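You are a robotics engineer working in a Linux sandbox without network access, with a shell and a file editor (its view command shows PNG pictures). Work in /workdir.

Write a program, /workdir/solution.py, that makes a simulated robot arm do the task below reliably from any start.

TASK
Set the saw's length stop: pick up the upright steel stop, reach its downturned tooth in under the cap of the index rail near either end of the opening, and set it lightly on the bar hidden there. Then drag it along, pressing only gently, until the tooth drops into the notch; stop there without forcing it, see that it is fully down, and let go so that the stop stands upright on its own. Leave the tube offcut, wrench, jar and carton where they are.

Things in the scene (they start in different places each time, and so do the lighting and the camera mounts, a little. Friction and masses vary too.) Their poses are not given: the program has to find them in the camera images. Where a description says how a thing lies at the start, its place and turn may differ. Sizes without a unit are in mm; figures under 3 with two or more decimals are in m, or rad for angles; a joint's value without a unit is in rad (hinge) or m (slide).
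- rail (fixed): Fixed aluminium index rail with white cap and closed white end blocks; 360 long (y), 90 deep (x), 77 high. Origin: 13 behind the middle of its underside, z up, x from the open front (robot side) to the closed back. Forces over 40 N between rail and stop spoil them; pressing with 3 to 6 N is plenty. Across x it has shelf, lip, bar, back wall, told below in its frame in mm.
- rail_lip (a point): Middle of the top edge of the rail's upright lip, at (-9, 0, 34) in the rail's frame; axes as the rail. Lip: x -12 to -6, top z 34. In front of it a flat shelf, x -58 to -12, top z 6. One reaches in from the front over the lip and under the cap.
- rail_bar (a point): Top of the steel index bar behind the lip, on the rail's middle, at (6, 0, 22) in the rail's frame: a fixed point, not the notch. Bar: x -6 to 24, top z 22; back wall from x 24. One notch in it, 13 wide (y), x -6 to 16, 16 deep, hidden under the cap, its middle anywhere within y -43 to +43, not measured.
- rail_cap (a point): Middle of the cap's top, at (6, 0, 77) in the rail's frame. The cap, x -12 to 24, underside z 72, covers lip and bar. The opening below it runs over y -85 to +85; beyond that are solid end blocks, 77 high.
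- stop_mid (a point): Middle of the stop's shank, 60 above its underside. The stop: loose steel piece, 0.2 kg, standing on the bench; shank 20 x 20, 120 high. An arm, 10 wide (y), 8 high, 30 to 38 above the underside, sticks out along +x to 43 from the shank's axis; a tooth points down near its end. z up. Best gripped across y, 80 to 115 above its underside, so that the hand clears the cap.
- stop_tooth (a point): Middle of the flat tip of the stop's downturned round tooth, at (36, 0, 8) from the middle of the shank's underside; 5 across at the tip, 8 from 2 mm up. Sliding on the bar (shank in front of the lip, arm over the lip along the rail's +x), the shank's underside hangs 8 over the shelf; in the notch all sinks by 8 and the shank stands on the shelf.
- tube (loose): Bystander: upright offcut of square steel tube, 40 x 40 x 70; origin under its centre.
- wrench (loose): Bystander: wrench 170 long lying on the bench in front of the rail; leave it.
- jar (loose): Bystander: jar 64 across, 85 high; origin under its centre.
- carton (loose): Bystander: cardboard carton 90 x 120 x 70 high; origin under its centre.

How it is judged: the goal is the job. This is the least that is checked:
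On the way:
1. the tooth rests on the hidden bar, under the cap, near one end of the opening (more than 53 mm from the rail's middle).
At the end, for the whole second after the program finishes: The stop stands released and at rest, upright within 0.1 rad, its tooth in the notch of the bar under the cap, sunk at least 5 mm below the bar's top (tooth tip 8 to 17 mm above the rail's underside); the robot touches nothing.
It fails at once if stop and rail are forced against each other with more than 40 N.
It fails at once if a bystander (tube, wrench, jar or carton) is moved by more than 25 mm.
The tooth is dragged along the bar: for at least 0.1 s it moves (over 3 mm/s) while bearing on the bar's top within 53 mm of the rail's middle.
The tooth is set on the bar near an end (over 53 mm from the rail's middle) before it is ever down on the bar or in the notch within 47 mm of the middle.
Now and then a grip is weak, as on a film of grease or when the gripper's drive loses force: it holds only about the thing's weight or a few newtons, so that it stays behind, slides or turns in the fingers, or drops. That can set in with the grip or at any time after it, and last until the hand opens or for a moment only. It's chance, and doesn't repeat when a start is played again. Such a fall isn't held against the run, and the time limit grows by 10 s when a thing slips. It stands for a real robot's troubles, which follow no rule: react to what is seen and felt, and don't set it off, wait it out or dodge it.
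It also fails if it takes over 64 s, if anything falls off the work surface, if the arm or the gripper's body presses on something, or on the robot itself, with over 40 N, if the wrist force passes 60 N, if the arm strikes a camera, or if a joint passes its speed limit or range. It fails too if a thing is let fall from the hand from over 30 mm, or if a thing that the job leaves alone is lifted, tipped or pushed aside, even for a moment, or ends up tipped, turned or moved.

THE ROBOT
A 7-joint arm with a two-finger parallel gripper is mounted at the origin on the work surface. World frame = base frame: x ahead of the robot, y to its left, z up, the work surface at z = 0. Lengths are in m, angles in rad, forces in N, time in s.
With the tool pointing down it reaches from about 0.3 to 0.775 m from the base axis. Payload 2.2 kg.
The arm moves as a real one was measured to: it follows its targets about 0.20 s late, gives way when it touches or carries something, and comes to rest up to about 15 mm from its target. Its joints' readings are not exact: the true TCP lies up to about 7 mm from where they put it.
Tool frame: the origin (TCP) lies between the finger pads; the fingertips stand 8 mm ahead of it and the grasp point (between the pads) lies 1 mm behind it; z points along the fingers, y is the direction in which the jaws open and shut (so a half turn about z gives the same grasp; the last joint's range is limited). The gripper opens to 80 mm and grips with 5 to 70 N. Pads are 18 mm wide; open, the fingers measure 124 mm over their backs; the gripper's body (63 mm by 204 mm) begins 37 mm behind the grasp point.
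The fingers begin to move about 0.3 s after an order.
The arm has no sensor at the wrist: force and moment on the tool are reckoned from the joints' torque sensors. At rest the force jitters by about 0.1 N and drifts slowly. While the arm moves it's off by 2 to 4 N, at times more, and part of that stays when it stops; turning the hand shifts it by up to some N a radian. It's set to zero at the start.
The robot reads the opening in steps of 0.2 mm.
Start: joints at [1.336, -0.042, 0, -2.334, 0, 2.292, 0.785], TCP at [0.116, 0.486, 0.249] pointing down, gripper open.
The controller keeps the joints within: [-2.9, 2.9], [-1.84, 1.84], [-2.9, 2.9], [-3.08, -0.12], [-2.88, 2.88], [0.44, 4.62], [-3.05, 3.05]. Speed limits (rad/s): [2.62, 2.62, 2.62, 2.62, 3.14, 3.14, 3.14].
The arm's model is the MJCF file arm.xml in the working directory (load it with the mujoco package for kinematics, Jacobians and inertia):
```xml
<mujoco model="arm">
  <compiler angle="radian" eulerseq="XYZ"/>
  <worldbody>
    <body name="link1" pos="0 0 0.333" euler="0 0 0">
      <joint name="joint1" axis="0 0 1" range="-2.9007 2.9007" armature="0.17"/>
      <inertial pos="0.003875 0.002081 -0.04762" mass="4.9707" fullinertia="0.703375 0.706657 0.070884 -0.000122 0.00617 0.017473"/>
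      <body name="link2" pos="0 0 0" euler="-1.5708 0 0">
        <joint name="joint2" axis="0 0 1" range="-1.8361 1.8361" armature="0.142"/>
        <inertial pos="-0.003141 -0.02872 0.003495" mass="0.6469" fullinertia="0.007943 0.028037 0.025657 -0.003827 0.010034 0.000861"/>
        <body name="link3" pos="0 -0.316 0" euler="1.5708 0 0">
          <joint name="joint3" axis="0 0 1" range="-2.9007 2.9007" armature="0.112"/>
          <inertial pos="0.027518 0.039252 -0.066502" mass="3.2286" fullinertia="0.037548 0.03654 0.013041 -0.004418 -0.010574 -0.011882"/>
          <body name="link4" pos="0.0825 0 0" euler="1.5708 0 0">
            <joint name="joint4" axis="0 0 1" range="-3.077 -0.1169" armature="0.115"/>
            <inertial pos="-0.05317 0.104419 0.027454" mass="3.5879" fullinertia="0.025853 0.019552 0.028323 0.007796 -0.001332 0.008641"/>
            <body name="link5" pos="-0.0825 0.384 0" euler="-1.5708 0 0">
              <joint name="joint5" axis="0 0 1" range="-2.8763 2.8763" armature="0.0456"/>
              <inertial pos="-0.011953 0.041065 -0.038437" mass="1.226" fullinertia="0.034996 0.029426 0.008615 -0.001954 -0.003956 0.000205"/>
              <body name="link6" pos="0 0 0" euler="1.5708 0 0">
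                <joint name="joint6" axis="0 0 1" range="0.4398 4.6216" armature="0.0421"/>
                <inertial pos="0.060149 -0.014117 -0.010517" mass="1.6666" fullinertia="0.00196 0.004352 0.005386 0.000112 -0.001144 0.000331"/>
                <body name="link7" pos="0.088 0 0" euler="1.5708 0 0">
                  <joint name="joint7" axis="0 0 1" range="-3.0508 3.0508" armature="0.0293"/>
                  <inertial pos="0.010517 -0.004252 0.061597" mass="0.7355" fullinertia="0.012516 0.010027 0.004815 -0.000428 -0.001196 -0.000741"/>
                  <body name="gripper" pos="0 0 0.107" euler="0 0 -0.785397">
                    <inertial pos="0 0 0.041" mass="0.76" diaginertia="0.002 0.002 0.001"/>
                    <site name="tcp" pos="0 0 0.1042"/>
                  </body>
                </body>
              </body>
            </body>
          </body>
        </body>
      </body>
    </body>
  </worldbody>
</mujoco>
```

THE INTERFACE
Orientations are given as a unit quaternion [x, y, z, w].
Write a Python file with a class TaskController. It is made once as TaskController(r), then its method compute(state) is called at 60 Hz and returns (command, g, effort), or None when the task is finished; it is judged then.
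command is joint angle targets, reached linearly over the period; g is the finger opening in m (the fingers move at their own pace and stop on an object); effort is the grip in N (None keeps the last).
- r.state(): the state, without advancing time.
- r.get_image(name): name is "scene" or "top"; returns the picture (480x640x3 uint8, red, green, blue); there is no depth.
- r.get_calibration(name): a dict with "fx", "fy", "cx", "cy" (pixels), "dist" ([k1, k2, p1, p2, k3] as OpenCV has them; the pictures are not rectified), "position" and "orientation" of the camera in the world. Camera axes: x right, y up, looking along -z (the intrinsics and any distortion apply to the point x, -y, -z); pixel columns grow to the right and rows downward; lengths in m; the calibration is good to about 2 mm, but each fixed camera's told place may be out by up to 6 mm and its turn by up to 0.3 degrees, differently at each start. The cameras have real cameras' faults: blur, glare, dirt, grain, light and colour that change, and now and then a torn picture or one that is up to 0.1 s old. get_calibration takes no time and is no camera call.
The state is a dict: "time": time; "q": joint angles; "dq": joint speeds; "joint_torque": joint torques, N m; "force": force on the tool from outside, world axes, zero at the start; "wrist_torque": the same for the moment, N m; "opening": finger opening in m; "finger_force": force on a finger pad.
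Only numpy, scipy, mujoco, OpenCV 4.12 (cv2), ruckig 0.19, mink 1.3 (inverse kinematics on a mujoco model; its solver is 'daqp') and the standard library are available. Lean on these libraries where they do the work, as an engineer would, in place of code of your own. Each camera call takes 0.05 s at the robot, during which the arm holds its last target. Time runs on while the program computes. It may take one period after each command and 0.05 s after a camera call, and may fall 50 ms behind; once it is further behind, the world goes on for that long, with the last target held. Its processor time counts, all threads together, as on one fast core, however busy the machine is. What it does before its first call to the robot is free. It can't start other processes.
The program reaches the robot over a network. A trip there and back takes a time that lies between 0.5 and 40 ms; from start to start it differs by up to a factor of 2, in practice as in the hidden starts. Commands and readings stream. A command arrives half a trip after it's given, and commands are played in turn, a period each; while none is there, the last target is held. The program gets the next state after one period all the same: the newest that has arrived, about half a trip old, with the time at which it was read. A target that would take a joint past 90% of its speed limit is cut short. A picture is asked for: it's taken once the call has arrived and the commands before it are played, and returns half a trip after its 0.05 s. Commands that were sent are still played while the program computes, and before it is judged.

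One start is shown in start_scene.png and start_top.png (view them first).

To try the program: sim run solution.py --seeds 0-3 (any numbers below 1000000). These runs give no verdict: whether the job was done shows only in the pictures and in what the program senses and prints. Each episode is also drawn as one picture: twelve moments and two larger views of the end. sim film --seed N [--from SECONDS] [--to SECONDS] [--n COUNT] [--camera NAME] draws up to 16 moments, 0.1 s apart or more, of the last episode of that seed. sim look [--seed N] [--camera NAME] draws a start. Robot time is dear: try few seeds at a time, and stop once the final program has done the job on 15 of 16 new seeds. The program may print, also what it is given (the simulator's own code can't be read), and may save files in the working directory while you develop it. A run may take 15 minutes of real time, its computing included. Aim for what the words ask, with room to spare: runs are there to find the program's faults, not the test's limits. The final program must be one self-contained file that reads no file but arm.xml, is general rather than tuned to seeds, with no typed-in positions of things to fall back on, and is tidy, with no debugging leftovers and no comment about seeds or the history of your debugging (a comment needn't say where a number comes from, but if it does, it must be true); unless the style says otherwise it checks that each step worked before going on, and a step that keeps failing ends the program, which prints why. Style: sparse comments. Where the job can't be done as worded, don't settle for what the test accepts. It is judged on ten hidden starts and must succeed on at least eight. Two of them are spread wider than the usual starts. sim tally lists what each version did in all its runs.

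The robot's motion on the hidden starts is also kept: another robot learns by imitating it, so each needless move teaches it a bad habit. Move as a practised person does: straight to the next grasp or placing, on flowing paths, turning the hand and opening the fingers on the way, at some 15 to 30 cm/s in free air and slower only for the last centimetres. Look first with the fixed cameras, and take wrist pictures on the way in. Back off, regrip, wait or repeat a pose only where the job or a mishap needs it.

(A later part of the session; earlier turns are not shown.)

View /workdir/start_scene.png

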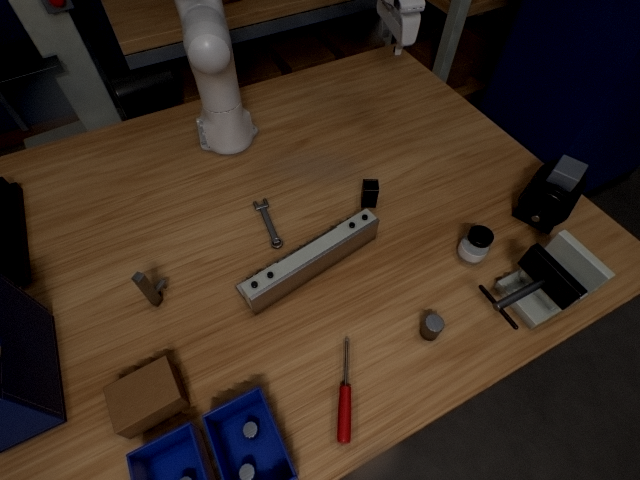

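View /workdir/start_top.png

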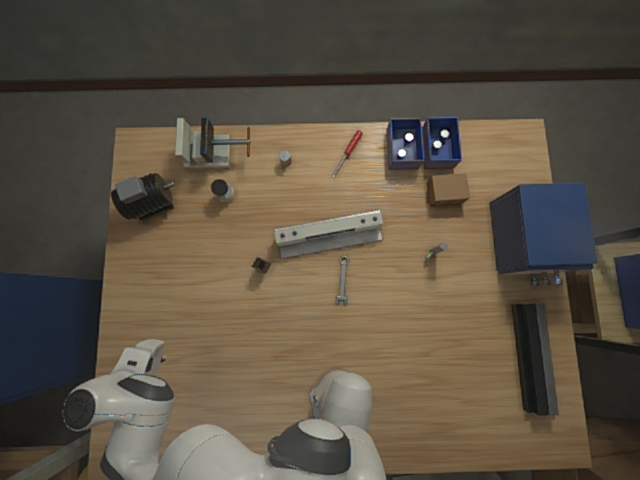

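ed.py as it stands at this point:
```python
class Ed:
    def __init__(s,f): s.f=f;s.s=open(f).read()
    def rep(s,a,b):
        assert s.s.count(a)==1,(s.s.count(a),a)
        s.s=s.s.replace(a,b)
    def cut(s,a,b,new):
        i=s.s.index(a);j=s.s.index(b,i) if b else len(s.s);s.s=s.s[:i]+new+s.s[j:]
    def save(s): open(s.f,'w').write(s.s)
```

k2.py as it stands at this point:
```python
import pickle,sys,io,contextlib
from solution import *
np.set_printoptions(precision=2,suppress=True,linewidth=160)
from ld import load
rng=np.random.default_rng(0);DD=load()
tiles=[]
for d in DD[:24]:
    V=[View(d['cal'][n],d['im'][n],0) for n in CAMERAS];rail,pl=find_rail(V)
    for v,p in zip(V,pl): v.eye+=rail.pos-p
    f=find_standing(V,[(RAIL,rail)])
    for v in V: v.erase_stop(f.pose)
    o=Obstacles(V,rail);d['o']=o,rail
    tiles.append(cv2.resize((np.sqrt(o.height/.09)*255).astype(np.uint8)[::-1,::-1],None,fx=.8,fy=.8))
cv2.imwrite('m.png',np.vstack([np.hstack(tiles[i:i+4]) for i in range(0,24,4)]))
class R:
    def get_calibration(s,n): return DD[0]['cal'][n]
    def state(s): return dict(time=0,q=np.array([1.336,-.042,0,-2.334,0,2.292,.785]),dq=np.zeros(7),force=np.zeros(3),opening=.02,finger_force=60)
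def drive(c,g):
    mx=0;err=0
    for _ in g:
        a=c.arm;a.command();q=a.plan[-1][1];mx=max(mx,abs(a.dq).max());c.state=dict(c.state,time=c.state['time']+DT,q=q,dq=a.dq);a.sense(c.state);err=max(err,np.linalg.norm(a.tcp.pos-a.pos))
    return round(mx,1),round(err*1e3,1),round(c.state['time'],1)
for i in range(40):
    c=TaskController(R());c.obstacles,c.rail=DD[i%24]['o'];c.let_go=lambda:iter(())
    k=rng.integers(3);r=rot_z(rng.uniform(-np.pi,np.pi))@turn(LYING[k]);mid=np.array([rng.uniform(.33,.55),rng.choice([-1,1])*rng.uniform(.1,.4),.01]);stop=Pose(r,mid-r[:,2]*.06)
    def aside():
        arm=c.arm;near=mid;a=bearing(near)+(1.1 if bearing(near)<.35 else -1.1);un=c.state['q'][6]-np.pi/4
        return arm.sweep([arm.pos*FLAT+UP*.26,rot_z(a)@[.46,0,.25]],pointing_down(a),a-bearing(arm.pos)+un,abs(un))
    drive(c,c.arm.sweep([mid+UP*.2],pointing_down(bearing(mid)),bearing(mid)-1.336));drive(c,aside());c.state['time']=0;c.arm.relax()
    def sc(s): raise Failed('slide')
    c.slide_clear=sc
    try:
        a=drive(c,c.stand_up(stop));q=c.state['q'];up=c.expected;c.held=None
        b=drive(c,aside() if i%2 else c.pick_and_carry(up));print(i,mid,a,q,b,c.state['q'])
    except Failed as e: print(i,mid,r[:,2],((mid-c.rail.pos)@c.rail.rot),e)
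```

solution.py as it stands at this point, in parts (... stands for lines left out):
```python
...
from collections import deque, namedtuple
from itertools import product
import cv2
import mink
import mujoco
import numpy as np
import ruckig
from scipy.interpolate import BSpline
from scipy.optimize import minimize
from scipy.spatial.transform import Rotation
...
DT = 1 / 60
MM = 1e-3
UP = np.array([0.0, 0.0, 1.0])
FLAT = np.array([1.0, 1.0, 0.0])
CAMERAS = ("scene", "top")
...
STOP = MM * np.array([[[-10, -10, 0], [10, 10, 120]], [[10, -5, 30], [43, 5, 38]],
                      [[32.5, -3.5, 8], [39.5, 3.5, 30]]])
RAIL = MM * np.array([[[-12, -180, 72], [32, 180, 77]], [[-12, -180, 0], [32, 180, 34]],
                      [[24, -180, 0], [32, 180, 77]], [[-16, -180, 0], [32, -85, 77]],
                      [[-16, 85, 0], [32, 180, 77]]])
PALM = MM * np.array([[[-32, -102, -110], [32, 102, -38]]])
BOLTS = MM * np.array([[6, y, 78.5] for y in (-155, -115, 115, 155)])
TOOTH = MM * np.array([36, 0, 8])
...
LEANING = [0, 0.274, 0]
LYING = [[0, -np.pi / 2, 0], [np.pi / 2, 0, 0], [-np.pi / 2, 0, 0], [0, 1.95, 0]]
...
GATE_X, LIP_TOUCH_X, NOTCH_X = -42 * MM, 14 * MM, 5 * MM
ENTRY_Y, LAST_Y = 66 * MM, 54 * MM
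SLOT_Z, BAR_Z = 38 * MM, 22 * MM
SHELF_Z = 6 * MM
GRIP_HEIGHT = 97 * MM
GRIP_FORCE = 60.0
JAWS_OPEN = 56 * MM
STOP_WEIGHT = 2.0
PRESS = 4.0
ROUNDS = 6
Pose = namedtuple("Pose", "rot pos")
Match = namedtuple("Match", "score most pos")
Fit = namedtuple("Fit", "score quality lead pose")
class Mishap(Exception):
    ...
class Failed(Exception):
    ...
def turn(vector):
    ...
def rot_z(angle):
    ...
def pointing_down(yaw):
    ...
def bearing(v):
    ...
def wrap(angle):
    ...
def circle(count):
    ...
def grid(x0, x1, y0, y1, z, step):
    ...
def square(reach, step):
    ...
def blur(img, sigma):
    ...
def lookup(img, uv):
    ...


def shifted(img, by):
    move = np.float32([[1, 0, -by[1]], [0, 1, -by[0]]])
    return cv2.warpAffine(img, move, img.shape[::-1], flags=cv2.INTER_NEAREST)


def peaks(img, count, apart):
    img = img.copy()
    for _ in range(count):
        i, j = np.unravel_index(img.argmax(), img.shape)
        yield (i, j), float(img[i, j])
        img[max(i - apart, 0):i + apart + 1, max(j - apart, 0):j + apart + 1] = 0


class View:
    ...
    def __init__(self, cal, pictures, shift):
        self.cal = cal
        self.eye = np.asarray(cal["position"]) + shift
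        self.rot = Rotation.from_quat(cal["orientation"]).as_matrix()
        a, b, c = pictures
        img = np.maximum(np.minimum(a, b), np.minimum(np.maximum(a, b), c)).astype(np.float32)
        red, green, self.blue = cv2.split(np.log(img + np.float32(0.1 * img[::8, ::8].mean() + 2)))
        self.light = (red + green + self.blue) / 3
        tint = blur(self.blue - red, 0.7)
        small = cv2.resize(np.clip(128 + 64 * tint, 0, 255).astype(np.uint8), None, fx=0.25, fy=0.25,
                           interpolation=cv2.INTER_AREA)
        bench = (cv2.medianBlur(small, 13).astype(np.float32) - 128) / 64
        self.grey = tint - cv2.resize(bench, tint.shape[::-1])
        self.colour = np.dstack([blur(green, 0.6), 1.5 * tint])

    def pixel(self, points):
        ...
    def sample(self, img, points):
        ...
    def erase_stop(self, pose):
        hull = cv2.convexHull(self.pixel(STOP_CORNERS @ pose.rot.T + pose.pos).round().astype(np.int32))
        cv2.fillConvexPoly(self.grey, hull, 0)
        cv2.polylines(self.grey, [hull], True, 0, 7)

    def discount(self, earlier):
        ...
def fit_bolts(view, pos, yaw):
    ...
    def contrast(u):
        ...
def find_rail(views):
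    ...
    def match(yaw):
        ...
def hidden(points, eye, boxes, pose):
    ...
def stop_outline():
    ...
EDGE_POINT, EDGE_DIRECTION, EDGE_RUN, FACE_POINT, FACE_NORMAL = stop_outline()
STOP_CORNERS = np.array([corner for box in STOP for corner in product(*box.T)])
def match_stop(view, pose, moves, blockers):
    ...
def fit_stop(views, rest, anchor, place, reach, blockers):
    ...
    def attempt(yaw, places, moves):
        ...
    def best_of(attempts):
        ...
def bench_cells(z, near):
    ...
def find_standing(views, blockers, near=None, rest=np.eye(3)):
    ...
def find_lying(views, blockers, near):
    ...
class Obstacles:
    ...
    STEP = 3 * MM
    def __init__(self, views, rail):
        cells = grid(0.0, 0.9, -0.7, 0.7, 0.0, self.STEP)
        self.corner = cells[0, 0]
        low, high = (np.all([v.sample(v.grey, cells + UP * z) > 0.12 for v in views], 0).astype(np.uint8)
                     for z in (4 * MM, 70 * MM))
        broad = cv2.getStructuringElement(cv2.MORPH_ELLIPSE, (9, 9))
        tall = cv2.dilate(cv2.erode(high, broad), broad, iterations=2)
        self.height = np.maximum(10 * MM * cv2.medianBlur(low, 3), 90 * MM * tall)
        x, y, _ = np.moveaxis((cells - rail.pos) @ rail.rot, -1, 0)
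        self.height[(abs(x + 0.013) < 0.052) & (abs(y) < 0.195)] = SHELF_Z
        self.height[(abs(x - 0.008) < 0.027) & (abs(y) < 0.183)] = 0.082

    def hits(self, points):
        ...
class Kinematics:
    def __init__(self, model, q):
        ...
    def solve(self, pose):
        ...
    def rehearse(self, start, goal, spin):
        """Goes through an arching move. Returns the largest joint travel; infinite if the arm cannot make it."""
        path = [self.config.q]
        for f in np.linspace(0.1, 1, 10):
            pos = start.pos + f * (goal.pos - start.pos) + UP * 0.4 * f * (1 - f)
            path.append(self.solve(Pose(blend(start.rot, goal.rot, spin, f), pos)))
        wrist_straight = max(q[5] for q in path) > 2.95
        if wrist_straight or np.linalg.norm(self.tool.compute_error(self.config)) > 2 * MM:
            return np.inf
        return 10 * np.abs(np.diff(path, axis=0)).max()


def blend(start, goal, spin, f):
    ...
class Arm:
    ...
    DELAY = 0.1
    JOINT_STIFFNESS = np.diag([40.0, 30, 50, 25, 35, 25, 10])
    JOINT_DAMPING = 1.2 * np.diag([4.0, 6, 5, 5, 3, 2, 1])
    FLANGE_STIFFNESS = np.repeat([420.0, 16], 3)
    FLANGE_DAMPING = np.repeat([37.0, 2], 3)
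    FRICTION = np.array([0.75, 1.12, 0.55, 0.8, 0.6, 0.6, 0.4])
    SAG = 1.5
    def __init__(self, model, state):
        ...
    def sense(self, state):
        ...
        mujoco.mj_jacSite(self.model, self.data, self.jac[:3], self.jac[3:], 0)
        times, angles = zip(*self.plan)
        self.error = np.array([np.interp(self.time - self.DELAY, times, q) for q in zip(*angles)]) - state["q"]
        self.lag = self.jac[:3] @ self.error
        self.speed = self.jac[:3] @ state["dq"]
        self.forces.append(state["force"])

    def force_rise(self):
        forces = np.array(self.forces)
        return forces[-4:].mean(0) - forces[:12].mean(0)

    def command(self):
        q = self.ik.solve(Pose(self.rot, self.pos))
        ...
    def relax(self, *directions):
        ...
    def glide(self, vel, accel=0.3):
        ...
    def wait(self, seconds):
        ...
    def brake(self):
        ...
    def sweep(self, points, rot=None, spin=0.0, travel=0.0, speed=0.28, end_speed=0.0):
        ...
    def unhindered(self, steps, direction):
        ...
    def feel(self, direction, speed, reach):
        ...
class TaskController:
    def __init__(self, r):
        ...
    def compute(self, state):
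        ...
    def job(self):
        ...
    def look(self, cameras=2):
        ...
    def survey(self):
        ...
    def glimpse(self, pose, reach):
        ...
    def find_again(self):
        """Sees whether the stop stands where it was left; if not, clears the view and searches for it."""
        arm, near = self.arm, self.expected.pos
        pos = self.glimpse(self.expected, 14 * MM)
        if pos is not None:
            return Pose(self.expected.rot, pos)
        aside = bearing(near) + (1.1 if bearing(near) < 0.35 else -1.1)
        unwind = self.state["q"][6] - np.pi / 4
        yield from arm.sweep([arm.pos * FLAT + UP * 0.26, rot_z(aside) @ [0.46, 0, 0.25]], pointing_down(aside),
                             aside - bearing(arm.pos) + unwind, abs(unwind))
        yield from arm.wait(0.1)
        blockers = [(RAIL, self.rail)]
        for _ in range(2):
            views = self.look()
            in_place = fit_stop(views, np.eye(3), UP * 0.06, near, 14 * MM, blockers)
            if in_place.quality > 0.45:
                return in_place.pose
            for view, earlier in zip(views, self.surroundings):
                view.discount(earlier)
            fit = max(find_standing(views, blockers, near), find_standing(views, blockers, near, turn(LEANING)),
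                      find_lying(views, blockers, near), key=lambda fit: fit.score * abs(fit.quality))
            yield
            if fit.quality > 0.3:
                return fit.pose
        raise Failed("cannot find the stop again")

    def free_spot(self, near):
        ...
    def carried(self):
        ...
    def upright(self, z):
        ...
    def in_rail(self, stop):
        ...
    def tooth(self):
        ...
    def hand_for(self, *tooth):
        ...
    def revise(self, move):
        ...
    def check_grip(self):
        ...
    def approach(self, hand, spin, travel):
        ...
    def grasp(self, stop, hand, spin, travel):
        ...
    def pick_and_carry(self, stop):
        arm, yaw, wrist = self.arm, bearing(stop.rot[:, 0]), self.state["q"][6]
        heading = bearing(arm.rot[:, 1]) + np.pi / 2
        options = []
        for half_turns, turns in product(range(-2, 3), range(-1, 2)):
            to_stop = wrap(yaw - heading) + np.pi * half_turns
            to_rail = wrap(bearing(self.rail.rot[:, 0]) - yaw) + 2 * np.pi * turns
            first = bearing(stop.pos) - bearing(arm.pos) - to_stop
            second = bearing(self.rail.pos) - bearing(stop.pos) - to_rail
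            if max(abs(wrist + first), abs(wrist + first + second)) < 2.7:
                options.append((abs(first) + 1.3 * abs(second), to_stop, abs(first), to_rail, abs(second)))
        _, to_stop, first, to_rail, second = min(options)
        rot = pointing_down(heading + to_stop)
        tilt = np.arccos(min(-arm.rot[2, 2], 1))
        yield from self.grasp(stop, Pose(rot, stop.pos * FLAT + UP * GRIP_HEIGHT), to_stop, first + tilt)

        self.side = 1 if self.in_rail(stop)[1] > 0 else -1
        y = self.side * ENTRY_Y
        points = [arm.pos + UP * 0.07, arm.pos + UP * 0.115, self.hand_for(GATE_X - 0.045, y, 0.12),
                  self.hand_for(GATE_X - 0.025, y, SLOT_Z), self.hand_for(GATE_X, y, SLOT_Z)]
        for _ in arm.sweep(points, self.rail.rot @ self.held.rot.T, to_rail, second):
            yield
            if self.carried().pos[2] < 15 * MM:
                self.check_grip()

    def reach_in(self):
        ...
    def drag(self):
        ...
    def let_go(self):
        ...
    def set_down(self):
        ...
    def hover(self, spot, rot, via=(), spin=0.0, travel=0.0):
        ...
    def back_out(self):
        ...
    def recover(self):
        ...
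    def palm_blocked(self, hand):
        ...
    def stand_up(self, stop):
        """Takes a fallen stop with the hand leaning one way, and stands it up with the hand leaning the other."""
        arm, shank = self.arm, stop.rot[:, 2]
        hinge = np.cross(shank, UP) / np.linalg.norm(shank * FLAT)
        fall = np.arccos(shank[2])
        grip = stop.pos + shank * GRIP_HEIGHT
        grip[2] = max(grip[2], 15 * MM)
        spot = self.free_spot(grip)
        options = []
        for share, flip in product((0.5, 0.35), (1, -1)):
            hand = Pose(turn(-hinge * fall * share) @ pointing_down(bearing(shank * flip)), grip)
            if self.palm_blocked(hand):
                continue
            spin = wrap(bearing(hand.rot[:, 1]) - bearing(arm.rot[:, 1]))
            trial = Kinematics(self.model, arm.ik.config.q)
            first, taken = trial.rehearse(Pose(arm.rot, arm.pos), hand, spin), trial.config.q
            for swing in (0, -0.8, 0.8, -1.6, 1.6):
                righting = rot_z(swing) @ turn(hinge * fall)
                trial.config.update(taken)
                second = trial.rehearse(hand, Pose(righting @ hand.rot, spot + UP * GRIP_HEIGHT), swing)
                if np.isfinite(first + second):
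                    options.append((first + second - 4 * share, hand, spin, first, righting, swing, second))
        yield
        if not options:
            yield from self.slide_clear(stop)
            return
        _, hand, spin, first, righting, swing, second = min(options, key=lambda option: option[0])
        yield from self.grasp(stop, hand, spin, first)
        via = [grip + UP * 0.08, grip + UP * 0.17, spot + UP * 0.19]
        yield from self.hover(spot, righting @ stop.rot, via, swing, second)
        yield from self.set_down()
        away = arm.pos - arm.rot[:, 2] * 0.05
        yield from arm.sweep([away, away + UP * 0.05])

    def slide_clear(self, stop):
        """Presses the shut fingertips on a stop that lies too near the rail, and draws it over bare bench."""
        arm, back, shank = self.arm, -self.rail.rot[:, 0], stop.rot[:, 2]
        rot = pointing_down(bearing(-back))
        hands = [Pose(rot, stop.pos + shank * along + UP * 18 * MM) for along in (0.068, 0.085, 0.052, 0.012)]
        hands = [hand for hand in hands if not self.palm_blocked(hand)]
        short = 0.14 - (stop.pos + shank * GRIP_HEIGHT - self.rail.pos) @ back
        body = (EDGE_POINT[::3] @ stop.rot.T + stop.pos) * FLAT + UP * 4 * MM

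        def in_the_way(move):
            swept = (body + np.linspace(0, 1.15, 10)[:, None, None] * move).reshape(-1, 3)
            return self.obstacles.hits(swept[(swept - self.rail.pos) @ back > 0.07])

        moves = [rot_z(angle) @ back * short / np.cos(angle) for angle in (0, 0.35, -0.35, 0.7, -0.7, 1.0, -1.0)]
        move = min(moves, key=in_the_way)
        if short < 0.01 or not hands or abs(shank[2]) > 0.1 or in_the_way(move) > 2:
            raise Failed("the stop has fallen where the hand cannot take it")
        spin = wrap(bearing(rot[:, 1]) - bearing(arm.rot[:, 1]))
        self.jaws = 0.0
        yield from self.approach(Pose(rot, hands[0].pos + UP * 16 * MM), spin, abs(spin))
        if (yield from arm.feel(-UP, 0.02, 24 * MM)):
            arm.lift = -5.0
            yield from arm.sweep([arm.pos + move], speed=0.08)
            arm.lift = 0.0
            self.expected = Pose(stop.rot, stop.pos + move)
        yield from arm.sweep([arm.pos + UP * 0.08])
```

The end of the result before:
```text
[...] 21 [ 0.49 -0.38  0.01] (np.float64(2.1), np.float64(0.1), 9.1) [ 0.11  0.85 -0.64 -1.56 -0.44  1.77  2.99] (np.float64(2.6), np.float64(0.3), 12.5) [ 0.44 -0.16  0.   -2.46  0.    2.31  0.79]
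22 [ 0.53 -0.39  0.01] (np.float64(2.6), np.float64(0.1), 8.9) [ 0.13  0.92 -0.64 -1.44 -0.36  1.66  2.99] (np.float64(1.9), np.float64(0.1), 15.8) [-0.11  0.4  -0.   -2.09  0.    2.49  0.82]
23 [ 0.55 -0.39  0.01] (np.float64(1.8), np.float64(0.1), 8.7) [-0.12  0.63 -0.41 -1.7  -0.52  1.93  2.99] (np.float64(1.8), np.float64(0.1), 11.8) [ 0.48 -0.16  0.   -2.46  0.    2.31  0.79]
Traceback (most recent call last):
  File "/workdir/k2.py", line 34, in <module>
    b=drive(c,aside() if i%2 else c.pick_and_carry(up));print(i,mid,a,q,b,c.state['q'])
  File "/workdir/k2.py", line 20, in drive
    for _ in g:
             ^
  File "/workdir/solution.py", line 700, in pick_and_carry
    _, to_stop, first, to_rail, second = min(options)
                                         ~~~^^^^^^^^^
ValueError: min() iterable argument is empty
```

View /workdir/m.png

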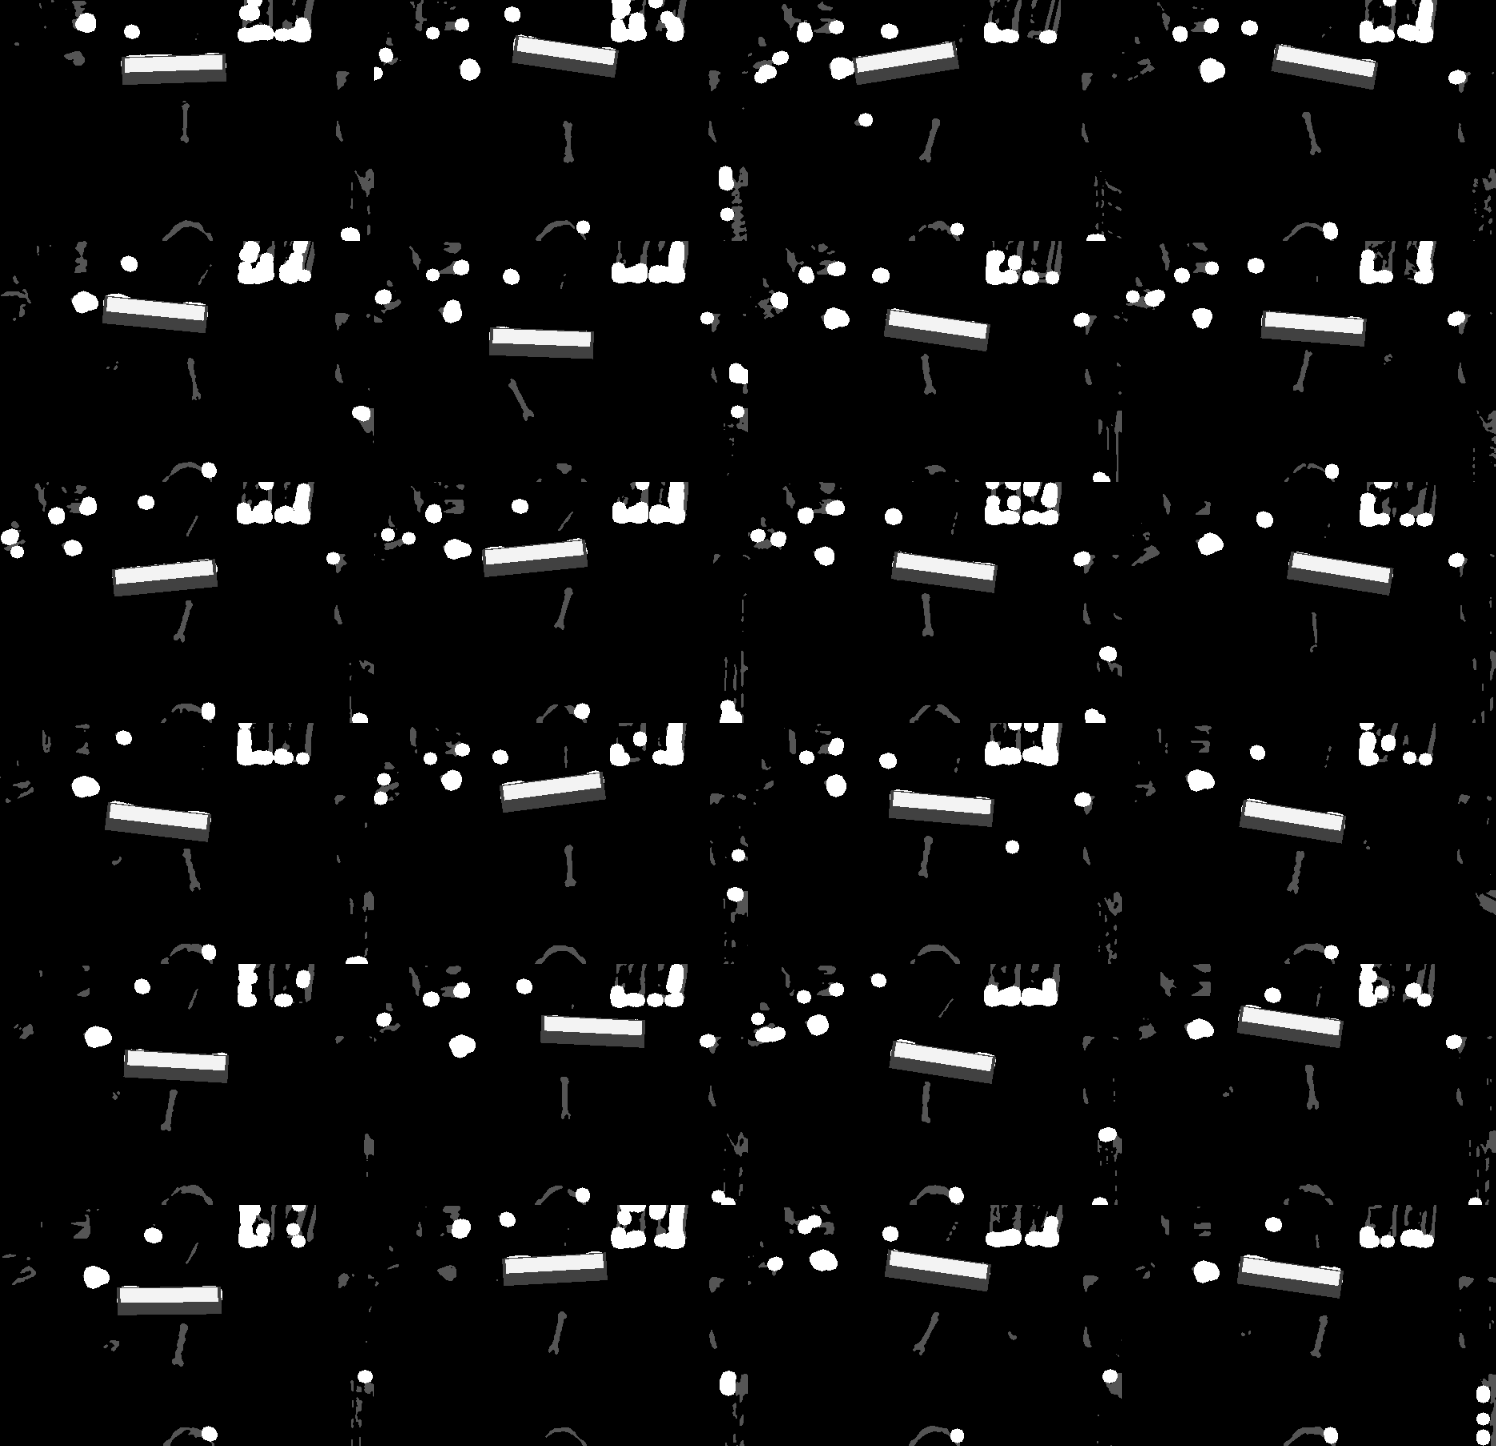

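```bash
cd /workdir; python3 - <<'E'
from ed import Ed
e=Ed('solution.py');rep=e.rep;cut=e.cut
rep('''def peaks(''','''def salient(img):
    """What stands out from the median of its wider neighbourhood."""
    small = cv2.resize(img - img.mean(), None, fx=0.25, fy=0.25, interpolation=cv2.INTER_AREA)
    around = cv2.medianBlur(np.clip(128 + 64 * small, 0, 255).astype(np.uint8), 13)
    return img - img.mean() - cv2.resize((around.astype(np.float32) - 128) / 64, img.shape[::-1])


def peaks(''')
cut("        small = cv2.resize(np.clip(128 + 64 * tint","        self.colour","        self.grey = salient(tint)\n")
rep("""        cv2.fillConvexPoly(self.grey, hull, 0)
        cv2.polylines(self.grey, [hull], True, 0, 7)
""","""        for img, bench in ((self.grey, 0), (self.light, float(np.percentile(self.light[::8, ::8], 75)))):
            cv2.fillConvexPoly(img, hull, bench)
            cv2.polylines(img, [hull], True, bench, 7)
""")
cut("        low, high = (np","        broad =","""        things = [np.maximum(v.grey - 0.12, -0.5 - salient(blur(v.light, 1))) for v in views]
        low, high = (np.all([v.sample(img, cells + UP * z) > 0 for v, img in zip(views, things)], 0).astype(np.uint8)
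                     for z in (4 * MM, 62 * MM))
""")
cut("        wrist_straight =","            return np.inf","""        path = np.array(path)
        near_limit = np.abs(path[1:, :, None] - self.config.model.jnt_range).min() < 0.1
        wrist_straight = path[1:, 5].max() > 2.98
        if near_limit or wrist_straight or np.linalg.norm(self.tool.compute_error(self.config)) > 2 * MM:
""")
rep("UP * 0.4 * f * (1 - f)","UP * 0.3 * f * (1 - f)")
rep('''    def force_rise(self):''','''    def heading(self):
        return bearing(self.rot[:, 1]) + np.pi / 2

    def wrist(self):
        """The last joint's angle if the hand pointed straight down with its present heading."""
        now = self.plan[-1][1][6]
        return now + wrap(bearing(self.pos) - self.heading() + np.pi / 4 - now)

    def force_rise(self):''')
rep('unwind = self.state["q"][6] - np.pi / 4','unwind = arm.wrist() - np.pi / 4')
rep("aside - bearing(arm.pos) + unwind, abs(unwind))","aside - bearing(arm.pos) + unwind, abs(unwind) + arm.tilt())")
rep('''    def wrist(self):''','''    def tilt(self):
        return np.arccos(min(-self.rot[2, 2], 1))

    def wrist(self):''')
rep('''        arm, yaw, wrist = self.arm, bearing(stop.rot[:, 0]), self.state["q"][6]
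        heading = bearing(arm.rot[:, 1]) + np.pi / 2
''','''        arm, yaw = self.arm, bearing(stop.rot[:, 0])
        heading, wrist = arm.heading(), arm.wrist()
''')
cut("            if max(abs(wrist + first)","        self.side =","""            beyond = max(abs(wrist + first) - 2.8, abs(wrist + first + second) - 2.65, 0)
            options.append((abs(first) + 1.3 * abs(second) + 100 * beyond, to_stop, abs(first), to_rail, abs(second)))
        _, to_stop, first, to_rail, second = min(options)
        hand = Pose(pointing_down(heading + to_stop), stop.pos * FLAT + UP * GRIP_HEIGHT)
        yield from self.grasp(stop, hand, to_stop, first + arm.tilt())

""")
rep("product((0.5, 0.35), (1, -1))","product((0.5, 0.35, 0.2), (1, -1))")
rep("(0, -0.8, 0.8, -1.6, 1.6)","np.linspace(-2.4, 2.4, 7)")
e.s=e.s.replace("wrap(bearing(hand.rot[:, 1]) - bearing(arm.rot[:, 1]))","wrap(bearing(shank * flip) - arm.heading())").replace("wrap(bearing(rot[:, 1]) - bearing(arm.rot[:, 1]))","wrap(bearing(-back) - arm.heading())")
e.save()
e=Ed('k2.py');e.rep("un=c.state['q'][6]-np.pi/4","un=arm.wrist()-np.pi/4");e.rep("abs(un))","abs(un)+arm.tilt())");e.rep("round(mx,1),round(err*1e3,1)","round(float(mx),1),round(float(err)*1e3,1)");e.save()
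E
python3 k2.py
```

View /workdir/m.png

```text
0 [0.34 0.1  0.01] (1.7, 0.0, 11.2) [ 0.01  0.24 -0.   -2.21  0.44  1.75 -1.96] (1.7, 0.0, 15.4) [ 0.2   0.4  -0.   -2.09  0.    2.49  0.95]
1 [0.46 0.32 0.01] [ 0.85 -0.52  0.  ] [-0.29  0.3   0.01] slide
2 [0.51 0.1  0.01] (1.8, 0.0, 9.0) [-0.17  0.69 -0.   -1.75  0.94  1.48 -1.77] (1.8, 0.0, 14.8) [ 0.27  0.46  0.   -1.98 -0.    2.44 -2.25]
3 [0.49 0.15 0.01] (1.8, 0.0, 8.3) [ 0.08  0.24 -0.   -2.25  0.95  2.1  -1.59] (1.7, 0.0, 11.0) [ 1.4  -0.16  0.   -2.46  0.    2.31  0.79]
4 [0.4  0.23 0.01] [-0.97 -0.26  0.  ] [-0.25  0.08  0.01] slide
5 [ 0.48 -0.29  0.01] [-0.7   0.71  0.  ] [-0.04 -0.37  0.01] slide
6 [0.55 0.39 0.01] (1.7, 0.0, 8.5) [ 0.4   0.61 -0.   -1.65  0.72  1.79 -1.56] (1.2, 0.0, 12.2) [ 0.13  0.24 -0.   -2.34  0.    2.58 -2.08]
7 [0.48 0.22 0.01] [ 0.81 -0.59  0.  ] [-0.12  0.22  0.01] slide
8 [ 0.45 -0.19  0.01] [-0.98  0.18  0.  ] [-0.14 -0.27  0.01] slide
9 [ 0.54 -0.21  0.01] (1.7, 0.0, 8.4) [-0.57  0.28 -0.   -2.21  1.1   2.23 -1.48] (1.7, 0.0, 11.2) [ 0.73 -0.16  0.   -2.46  0.    2.31  0.79]
10 [0.46 0.2  0.01] (1.8, 0.0, 11.2) [-0.02  0.64 -0.   -1.83  0.99  1.53 -1.78] (1.1, 0.0, 15.7) [ 0.08  0.22 -0.   -2.37  0.    2.59 -2.14]
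11 [ 0.38 -0.29  0.01] (1.8, 0.0, 10.3) [-0.4   0.2   0.   -2.31 -0.86  2.03  0.09] (0.7, 0.0, 12.9) [ 0.45 -0.16  0.   -2.46  0.    2.31  0.79]
12 [ 0.5  -0.17  0.01] (1.6, 0.0, 10.8) [-0.08  0.08  0.   -2.48 -0.94  2.11  0.1 ] (1.7, 0.0, 14.3) [ 0.11  0.11 -0.   -2.54 -0.    2.65  1.02]
13 [0.4  0.15 0.01] (1.8, 0.0, 10.6) [ 0.61  0.07  0.   -2.48 -0.91  2.09  0.12] (0.8, 0.0, 13.1) [ 1.44 -0.16  0.   -2.46  0.    2.31  0.79]
14 [ 0.38 -0.12  0.01] [-0.96 -0.29  0.  ] [-0.2  -0.11  0.01] slide
15 [ 0.35 -0.27  0.01] [-0.95  0.32  0.  ] [-0.14 -0.36  0.01] slide
16 [ 0.37 -0.38  0.01] [-0.88  0.47  0.  ] [-0.13 -0.43  0.01] slide
17 [ 0.47 -0.38  0.01] (1.7, 0.0, 8.2) [-0.87  0.41 -0.   -2.01  1.01  2.15 -1.44] (1.6, 0.0, 11.0) [ 0.42 -0.16  0.   -2.46  0.    2.31  0.79]
18 [ 0.44 -0.23  0.01] [0.28 0.96 0.  ] [-0.07 -0.21  0.01] slide
19 [0.54 0.24 0.01] (1.4, 0.0, 8.9) [ 0.77  0.47  0.   -2.15 -1.41  1.84  0.24] (1.0, 0.0, 11.9) [-0.68 -0.16 -0.   -2.46 -0.    2.31  0.79]
20 [0.45 0.34 0.01] (1.7, 0.0, 9.1) [ 0.44  0.44 -0.   -1.93  0.79  1.92 -1.59] (0.9, 0.0, 13.4) [ 0.27  0.19 -0.   -2.42  0.    2.61 -2.1 ]
21 [ 0.49 -0.38  0.01] (1.7, 0.0, 9.1) [-0.38  0.74  0.   -1.53 -0.83  1.58  0.06] (0.6, 0.0, 11.9) [ 0.44 -0.16  0.   -2.46  0.    2.31  0.79]
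22 [ 0.53 -0.39  0.01] (1.6, 0.0, 8.9) [-0.28  0.98  0.   -1.23 -0.9   1.28  0.06] (1.7, 0.0, 12.7) [-0.11  0.4  -0.   -2.09  0.    2.49  0.82]
23 [ 0.55 -0.39  0.01] (1.5, 0.0, 8.4) [-0.35  0.86  0.   -1.44 -0.99  1.43  0.07] (0.7, 0.0, 11.4) [ 0.48 -0.16  0.   -2.46  0.    2.31  0.79]
24 [ 0.53 -0.35  0.01] [0.17 0.99 0.  ] [-0.14 -0.39  0.01] slide
25 [ 0.51 -0.38  0.01] (1.7, 0.0, 8.4) [-0.83  0.4  -0.   -2.03  1.03  2.18 -1.43] (1.6, 0.0, 11.3) [ 0.46 -0.16  0.   -2.46  0.    2.31  0.79]
26 [ 0.43 -0.38  0.01] (1.4, 0.0, 11.8) [-0.88  0.13 -0.   -2.43  1.39  2.45 -1.49] (1.2, 0.0, 16.7) [ 0.06  0.46  0.   -1.98 -0.    2.44 -2.46]
27 [ 0.47 -0.11  0.01] [-0.99  0.11  0.  ] [-0.19 -0.08  0.01] slide
28 [0.5  0.25 0.01] (1.7, 0.0, 10.1) [ 0.64  0.19  0.   -2.34 -1.21  2.32 -0.07] (1.7, 0.0, 14.6) [ 0.33  0.43  0.   -2.03 -0.    2.46 -1.93]
29 [0.52 0.12 0.01] [ 0.4  -0.92  0.  ] [-0.02  0.05  0.01] slide
30 [ 0.54 -0.27  0.01] [-0.42 -0.91  0.  ] [ 0.   -0.26  0.01] slide
31 [ 0.53 -0.17  0.01] [ 1.   -0.05  0.  ] [-0.05 -0.15  0.01] slide
32 [ 0.46 -0.27  0.01] (1.7, 0.0, 10.5) [-0.78  0.24 -0.   -2.24  0.89  2.06 -1.62] (1.4, 0.0, 14.0) [ 0.03  0.17  0.   -2.46 -0.    2.62 -2.43]
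33 [0.39 0.22 0.01] (1.8, 0.0, 9.1) [ 0.27  0.09 -0.   -2.46  0.99  2.15 -1.64] (1.8, 0.0, 11.7) [-0.58 -0.16 -0.   -2.46 -0.    2.31  0.79]
34 [0.54 0.21 0.01] [ 0.71 -0.7   0.  ] [-0.07  0.24  0.01] slide
35 [0.52 0.14 0.01] [-0.83 -0.56  0.  ] [-0.1   0.25  0.01] slide
36 [ 0.34 -0.35  0.01] (1.7, 0.0, 9.9) [-0.57  0.14  0.   -2.4  -1.06  2.2   0.01] (1.5, 0.0, 14.8) [ 0.11  0.11  0.   -2.54 -0.    2.65 -2.12]
37 [ 0.33 -0.21  0.01] [-0.88 -0.48  0.  ] [-0.35 -0.2   0.01] slide
38 [ 0.39 -0.31  0.01] (1.7, 0.0, 9.8) [-0.44  0.22  0.   -2.28 -0.93  2.09  0.04] (1.4, 0.0, 13.5) [-0.16  0.24  0.   -2.34 -0.    2.58  0.71]
39 [0.52 0.12 0.01] [-0.72  0.7   0.  ] [-0.03  0.05  0.01] slide
```

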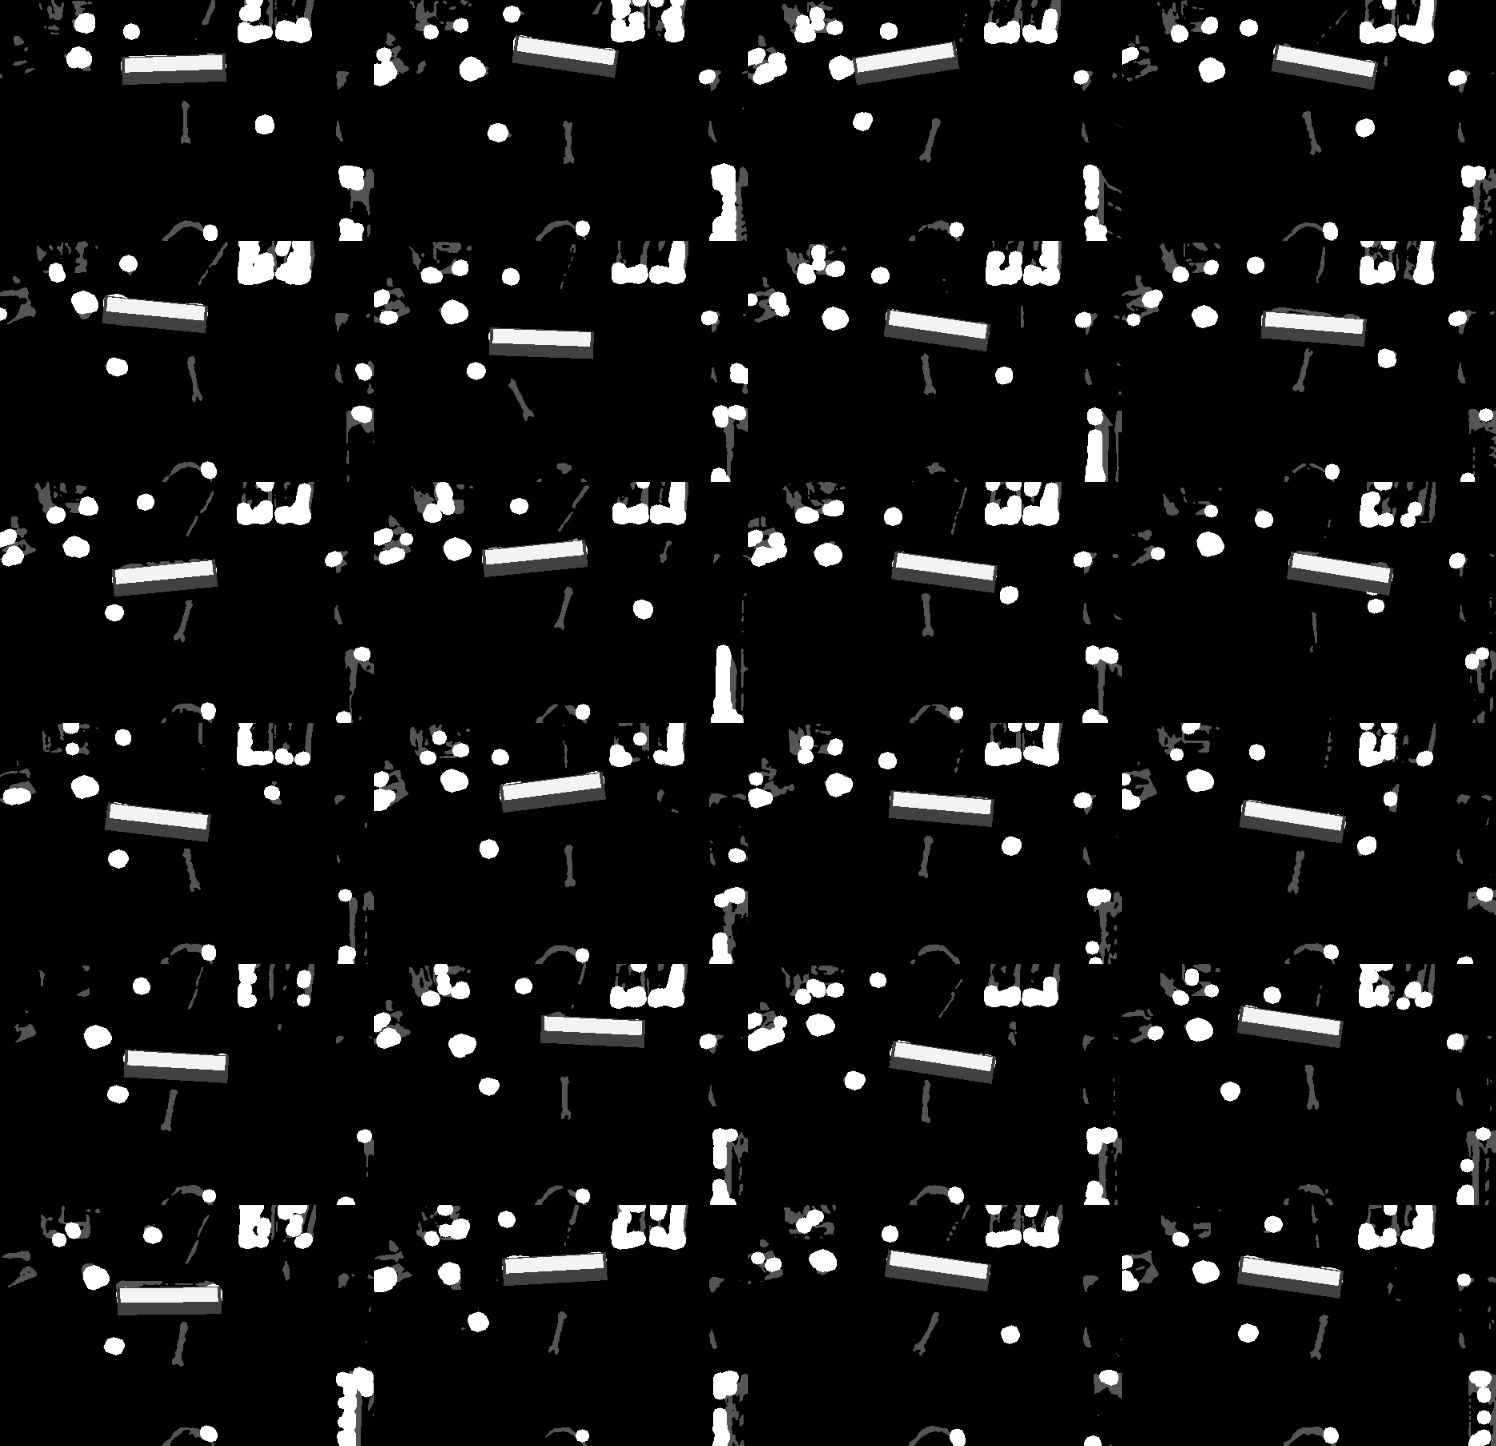

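```bash
cd /workdir; python3 - <<'E'
from ed import Ed
e=Ed('solution.py')
e.rep("        wrist_straight = path[1:, 5].max() > 2.98\n","        wrist_flips = np.any((path[:, 5] > 2.9) & (np.abs(path[:, 4]) > 0.8))\n");e.rep("wrist_straight or","wrist_flips or");e.rep("(0.5, 0.35, 0.2)","(0.5, 0.35, 0.2, 0.1)");e.save()
e=Ed('k2.py');e.rep("for i in range(40):","for i in range(90):");e.rep("    def aside():","""    body=np.vstack([EDGE_POINT@r.T+stop.pos+x for x in square(.03,.03)])*FLAT+UP*.02
    if c.obstacles.hits(body) or ((mid-c.rail.pos)@c.rail.rot)[0]>-.12: continue
    def aside():""");e.save()
E
python3 k2.py
```

```text
0 [0.34 0.1  0.01] (1.7, 0.0, 11.2) [ 0.01  0.24 -0.   -2.21  0.44  1.75 -1.96] (1.7, 0.0, 15.4) [ 0.2   0.4  -0.   -2.09  0.    2.49  0.95]
1 [0.46 0.32 0.01] [ 0.85 -0.52  0.  ] [-0.29  0.3   0.01] slide
2 [0.51 0.1  0.01] (1.8, 0.0, 9.0) [-0.17  0.69 -0.   -1.75  0.94  1.48 -1.77] (1.8, 0.0, 14.8) [ 0.27  0.46  0.   -1.98 -0.    2.44 -2.25]
3 [0.49 0.15 0.01] (1.8, 0.0, 8.3) [ 0.08  0.24 -0.   -2.25  0.95  2.1  -1.59] (1.7, 0.0, 11.0) [ 1.4  -0.16  0.   -2.46  0.    2.31  0.79]
7 [0.48 0.22 0.01] (1.8, 0.0, 13.9) [-0.    0.37 -0.   -2.16  1.08  1.9  -1.72] (1.8, 0.0, 16.6) [-0.68 -0.16 -0.   -2.46 -0.    2.31  0.79]
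8 [ 0.45 -0.19  0.01] (1.5, 0.0, 9.4) [ 0.03  0.14  0.   -2.89 -2.18  1.79  0.69] (1.7, 0.0, 14.2) [ 0.03  0.17  0.   -2.46 -0.    2.62 -2.43]
9 [ 0.54 -0.21  0.01] (1.7, 0.0, 8.4) [-0.57  0.28 -0.   -2.21  1.1   2.23 -1.48] (1.7, 0.0, 11.2) [ 0.73 -0.16  0.   -2.46  0.    2.31  0.79]
10 [0.46 0.2  0.01] (1.8, 0.0, 11.2) [-0.02  0.64 -0.   -1.83  0.99  1.53 -1.78] (1.1, 0.0, 15.7) [ 0.08  0.22 -0.   -2.37  0.    2.59 -2.14]
14 [ 0.38 -0.12  0.01] [-0.96 -0.29  0.  ] [-0.2  -0.11  0.01] slide
16 [ 0.37 -0.38  0.01] (1.3, 0.0, 8.4) [-0.41  0.87  0.   -1.51 -0.79  1.16  0.27] (1.8, 0.0, 14.1) [-0.05  0.09  0.   -2.57 -0.    2.66  0.8 ]
17 [ 0.47 -0.38  0.01] (1.7, 0.0, 8.2) [-0.87  0.41 -0.   -2.01  1.01  2.15 -1.44] (1.6, 0.0, 11.0) [ 0.42 -0.16  0.   -2.46  0.    2.31  0.79]
19 [0.54 0.24 0.01] (1.5, 0.0, 8.1) [ 0.81  0.56  0.   -2.11 -1.46  1.69  0.31] (1.0, 0.0, 11.2) [-0.68 -0.16 -0.   -2.46 -0.    2.31  0.79]
21 [ 0.49 -0.38  0.01] (1.7, 0.0, 9.1) [-0.38  0.74  0.   -1.53 -0.83  1.58  0.06] (0.6, 0.0, 11.9) [ 0.44 -0.16  0.   -2.46  0.    2.31  0.79]
24 [ 0.53 -0.35  0.01] [0.17 0.99 0.  ] [-0.14 -0.39  0.01] slide
25 [ 0.51 -0.38  0.01] (1.7, 0.0, 8.4) [-0.83  0.4  -0.   -2.03  1.03  2.18 -1.43] (1.6, 0.0, 11.3) [ 0.46 -0.16  0.   -2.46  0.    2.31  0.79]
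26 [ 0.43 -0.38  0.01] (1.4, 0.0, 8.0) [-1.14  0.4  -0.   -2.4   1.72  1.79  1.13] (1.1, 0.0, 13.5) [ 0.06  0.46  0.   -1.98 -0.    2.44  0.68]
27 [ 0.47 -0.11  0.01] [-0.99  0.11  0.  ] [-0.19 -0.08  0.01] slide
32 [ 0.46 -0.27  0.01] (1.6, 0.0, 8.3) [-0.98  0.6  -0.   -2.02  1.13  1.51  1.25] (1.6, 0.0, 12.0) [ 0.03  0.17  0.   -2.46 -0.    2.62  0.71]
33 [0.39 0.22 0.01] (1.8, 0.0, 9.1) [ 0.27  0.09 -0.   -2.46  0.99  2.15 -1.64] (1.8, 0.0, 11.7) [-0.58 -0.16 -0.   -2.46 -0.    2.31  0.79]
36 [ 0.34 -0.35  0.01] (2.5, 0.2, 9.1) [-1.21  0.2   0.   -2.81 -0.78  3.82  0.92] (1.9, 0.3, 14.4) [ 0.44  0.55 -0.43 -1.9  -2.82  3.9   0.73]
37 [ 0.33 -0.21  0.01] [-0.88 -0.48  0.  ] [-0.35 -0.2   0.01] slide
46 [0.42 0.37 0.01] (1.8, 0.0, 9.9) [ 0.43  0.79 -0.   -1.44  0.75  1.48 -1.67] (1.6, 0.0, 13.9) [ 0.11  0.44 -0.   -2.01  0.    2.46 -2.1 ]
50 [ 0.48 -0.16  0.01] (2.7, 0.1, 8.9) [-0.26  0.44  0.   -2.76  0.13  4.22  0.79] (1.9, 0.0, 13.9) [-0.09  1.07  0.34 -0.94  2.82  4.31 -2.31]
51 [0.54 0.12 0.01] (1.7, 0.0, 9.0) [ 0.57  0.43  0.   -2.21 -1.48  1.88  0.26] (0.9, 0.0, 12.1) [ 1.32 -0.16  0.   -2.46  0.    2.31  0.79]
52 [ 0.37 -0.22  0.01] (2.4, 0.1, 8.5) [-0.1   0.41  0.   -2.91  0.67  4.3   0.91] (2.2, 92.3, 14.4) [ 0.94  1.41 -1.47 -1.95 -1.66  4.56  2.99]
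53 [ 0.35 -0.22  0.01] [-0.99  0.15  0.  ] [-0.17 -0.3   0.01] slide
55 [0.35 0.12 0.01] (1.8, 0.0, 10.8) [ 0.59  0.14  0.   -2.38 -0.68  1.92  0.24] (0.6, 0.0, 13.3) [ 1.44 -0.16  0.   -2.46  0.    2.31  0.79]
57 [0.49 0.24 0.01] (1.8, 0.0, 8.7) [ 0.23  0.33 -0.   -2.12  0.9   2.05 -1.57] (1.8, 0.0, 11.5) [-0.64 -0.16 -0.   -2.46 -0.    2.31  0.79]
58 [0.35 0.27 0.01] [-0.97 -0.25  0.  ] [-0.27  0.28  0.01] slide
61 [0.47 0.37 0.01] (1.8, 0.0, 8.4) [ 0.46  0.48 -0.   -1.89  0.87  2.   -1.5 ] (1.8, 0.0, 11.4) [-0.43 -0.16 -0.   -2.46 -0.    2.31  0.79]
63 [0.44 0.23 0.01] (1.6, 0.0, 9.1) [-0.08  0.42 -0.   -2.37  1.29  1.63  1.13] (0.8, 0.0, 12.2) [-0.62 -0.16 -0.   -2.46 -0.    2.31  0.79]
65 [0.51 0.17 0.01] (1.8, 0.0, 10.1) [-0.02  0.61 -0.   -1.74  0.85  1.65 -1.69] (1.8, 0.0, 13.1) [ 1.42 -0.16  0.   -2.46  0.    2.31  0.79]
67 [ 0.49 -0.36  0.01] (1.7, 0.0, 9.2) [-0.32  0.74  0.   -1.52 -0.86  1.6   0.04] (0.6, 0.0, 12.0) [ 0.47 -0.16  0.   -2.46  0.    2.31  0.79]
70 [0.53 0.24 0.01] (1.7, 0.0, 8.2) [ 0.09  0.74 -0.   -2.33 -0.74  4.35  0.83] (3.5, 138.1, 13.3) [ 0.88  1.42 -1.47 -1.93 -1.64  4.56  2.99]
72 [0.42 0.12 0.01] (1.7, 0.0, 8.7) [ 0.08 -0.12 -0.   -2.74  1.31  2.37 -1.6 ] (1.7, 0.0, 13.4) [ 0.2   0.4  -0.   -2.09  0.    2.49  0.95]
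73 [ 0.42 -0.28  0.01] (2.0, 0.3, 10.8) [-2.23  0.5   1.36 -2.47 -2.82  3.02  2.94] (75.4, 50.8, 14.5) [-1.62 -1.09  1.54 -1.97 -2.02  4.56  2.99]
74 [ 0.48 -0.35  0.01] (2.5, 0.1, 9.1) [-0.95  0.36  0.   -2.47 -0.82  3.68  1.11] (2.0, 0.0, 14.4) [ 0.2   1.07 -0.34 -0.94 -2.82  4.31  0.53]
75 [0.34 0.31 0.01] (1.8, 0.0, 10.4) [ 1.    0.22  0.   -2.27 -0.74  1.94  0.16] (0.9, 0.0, 13.0) [-0.35 -0.16 -0.   -2.46 -0.    2.31  0.79]
78 [0.46 0.14 0.01] (1.7, 0.0, 9.0) [ 0.04  0.3  -0.   -2.15  0.79  1.96 -1.66] (0.9, 0.0, 12.9) [ 0.13  0.24 -0.   -2.34  0.    2.58 -2.08]
79 [0.37 0.36 0.01] (1.7, 0.0, 9.2) [ 0.54  0.41 -0.   -1.97  0.73  1.88 -1.65] (1.8, 0.0, 12.0) [-0.33 -0.16 -0.   -2.46 -0.    2.31  0.79]
81 [0.37 0.3  0.01] (1.7, 0.0, 9.0) [ 0.46  0.13 -0.   -2.41  1.04  2.18 -1.6 ] (1.8, 0.0, 11.7) [-0.41 -0.16 -0.   -2.46 -0.    2.31  0.79]
83 [0.37 0.37 0.01] (3.4, 0.2, 9.2) [ 0.54  0.24  0.   -2.71 -0.51  3.76  0.92] (3.6, 6.6, 13.5) [-2.45 -1.09  1.54 -1.97 -2.02  4.56  2.99]
85 [ 0.49 -0.29  0.01] (1.8, 0.0, 9.7) [-0.84  0.81 -0.   -1.4   0.76  1.47 -1.65] (1.8, 0.0, 12.8) [ 0.56 -0.16  0.   -2.46  0.    2.31  0.79]
86 [0.38 0.27 0.01] (1.8, 0.0, 10.2) [ 0.87  0.22  0.   -2.27 -0.79  1.97  0.13] (1.7, 0.0, 15.4) [ 0.09  0.26 -0.   -2.32  0.    2.57 -2.18]
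89 [0.41 0.17 0.01] (1.6, 0.0, 12.7) [-0.    0.13 -0.   -2.41  0.92  2.09 -1.66] (1.8, 0.0, 15.2) [-0.7  -0.16 -0.   -2.46 -0.    2.31  0.79]
```

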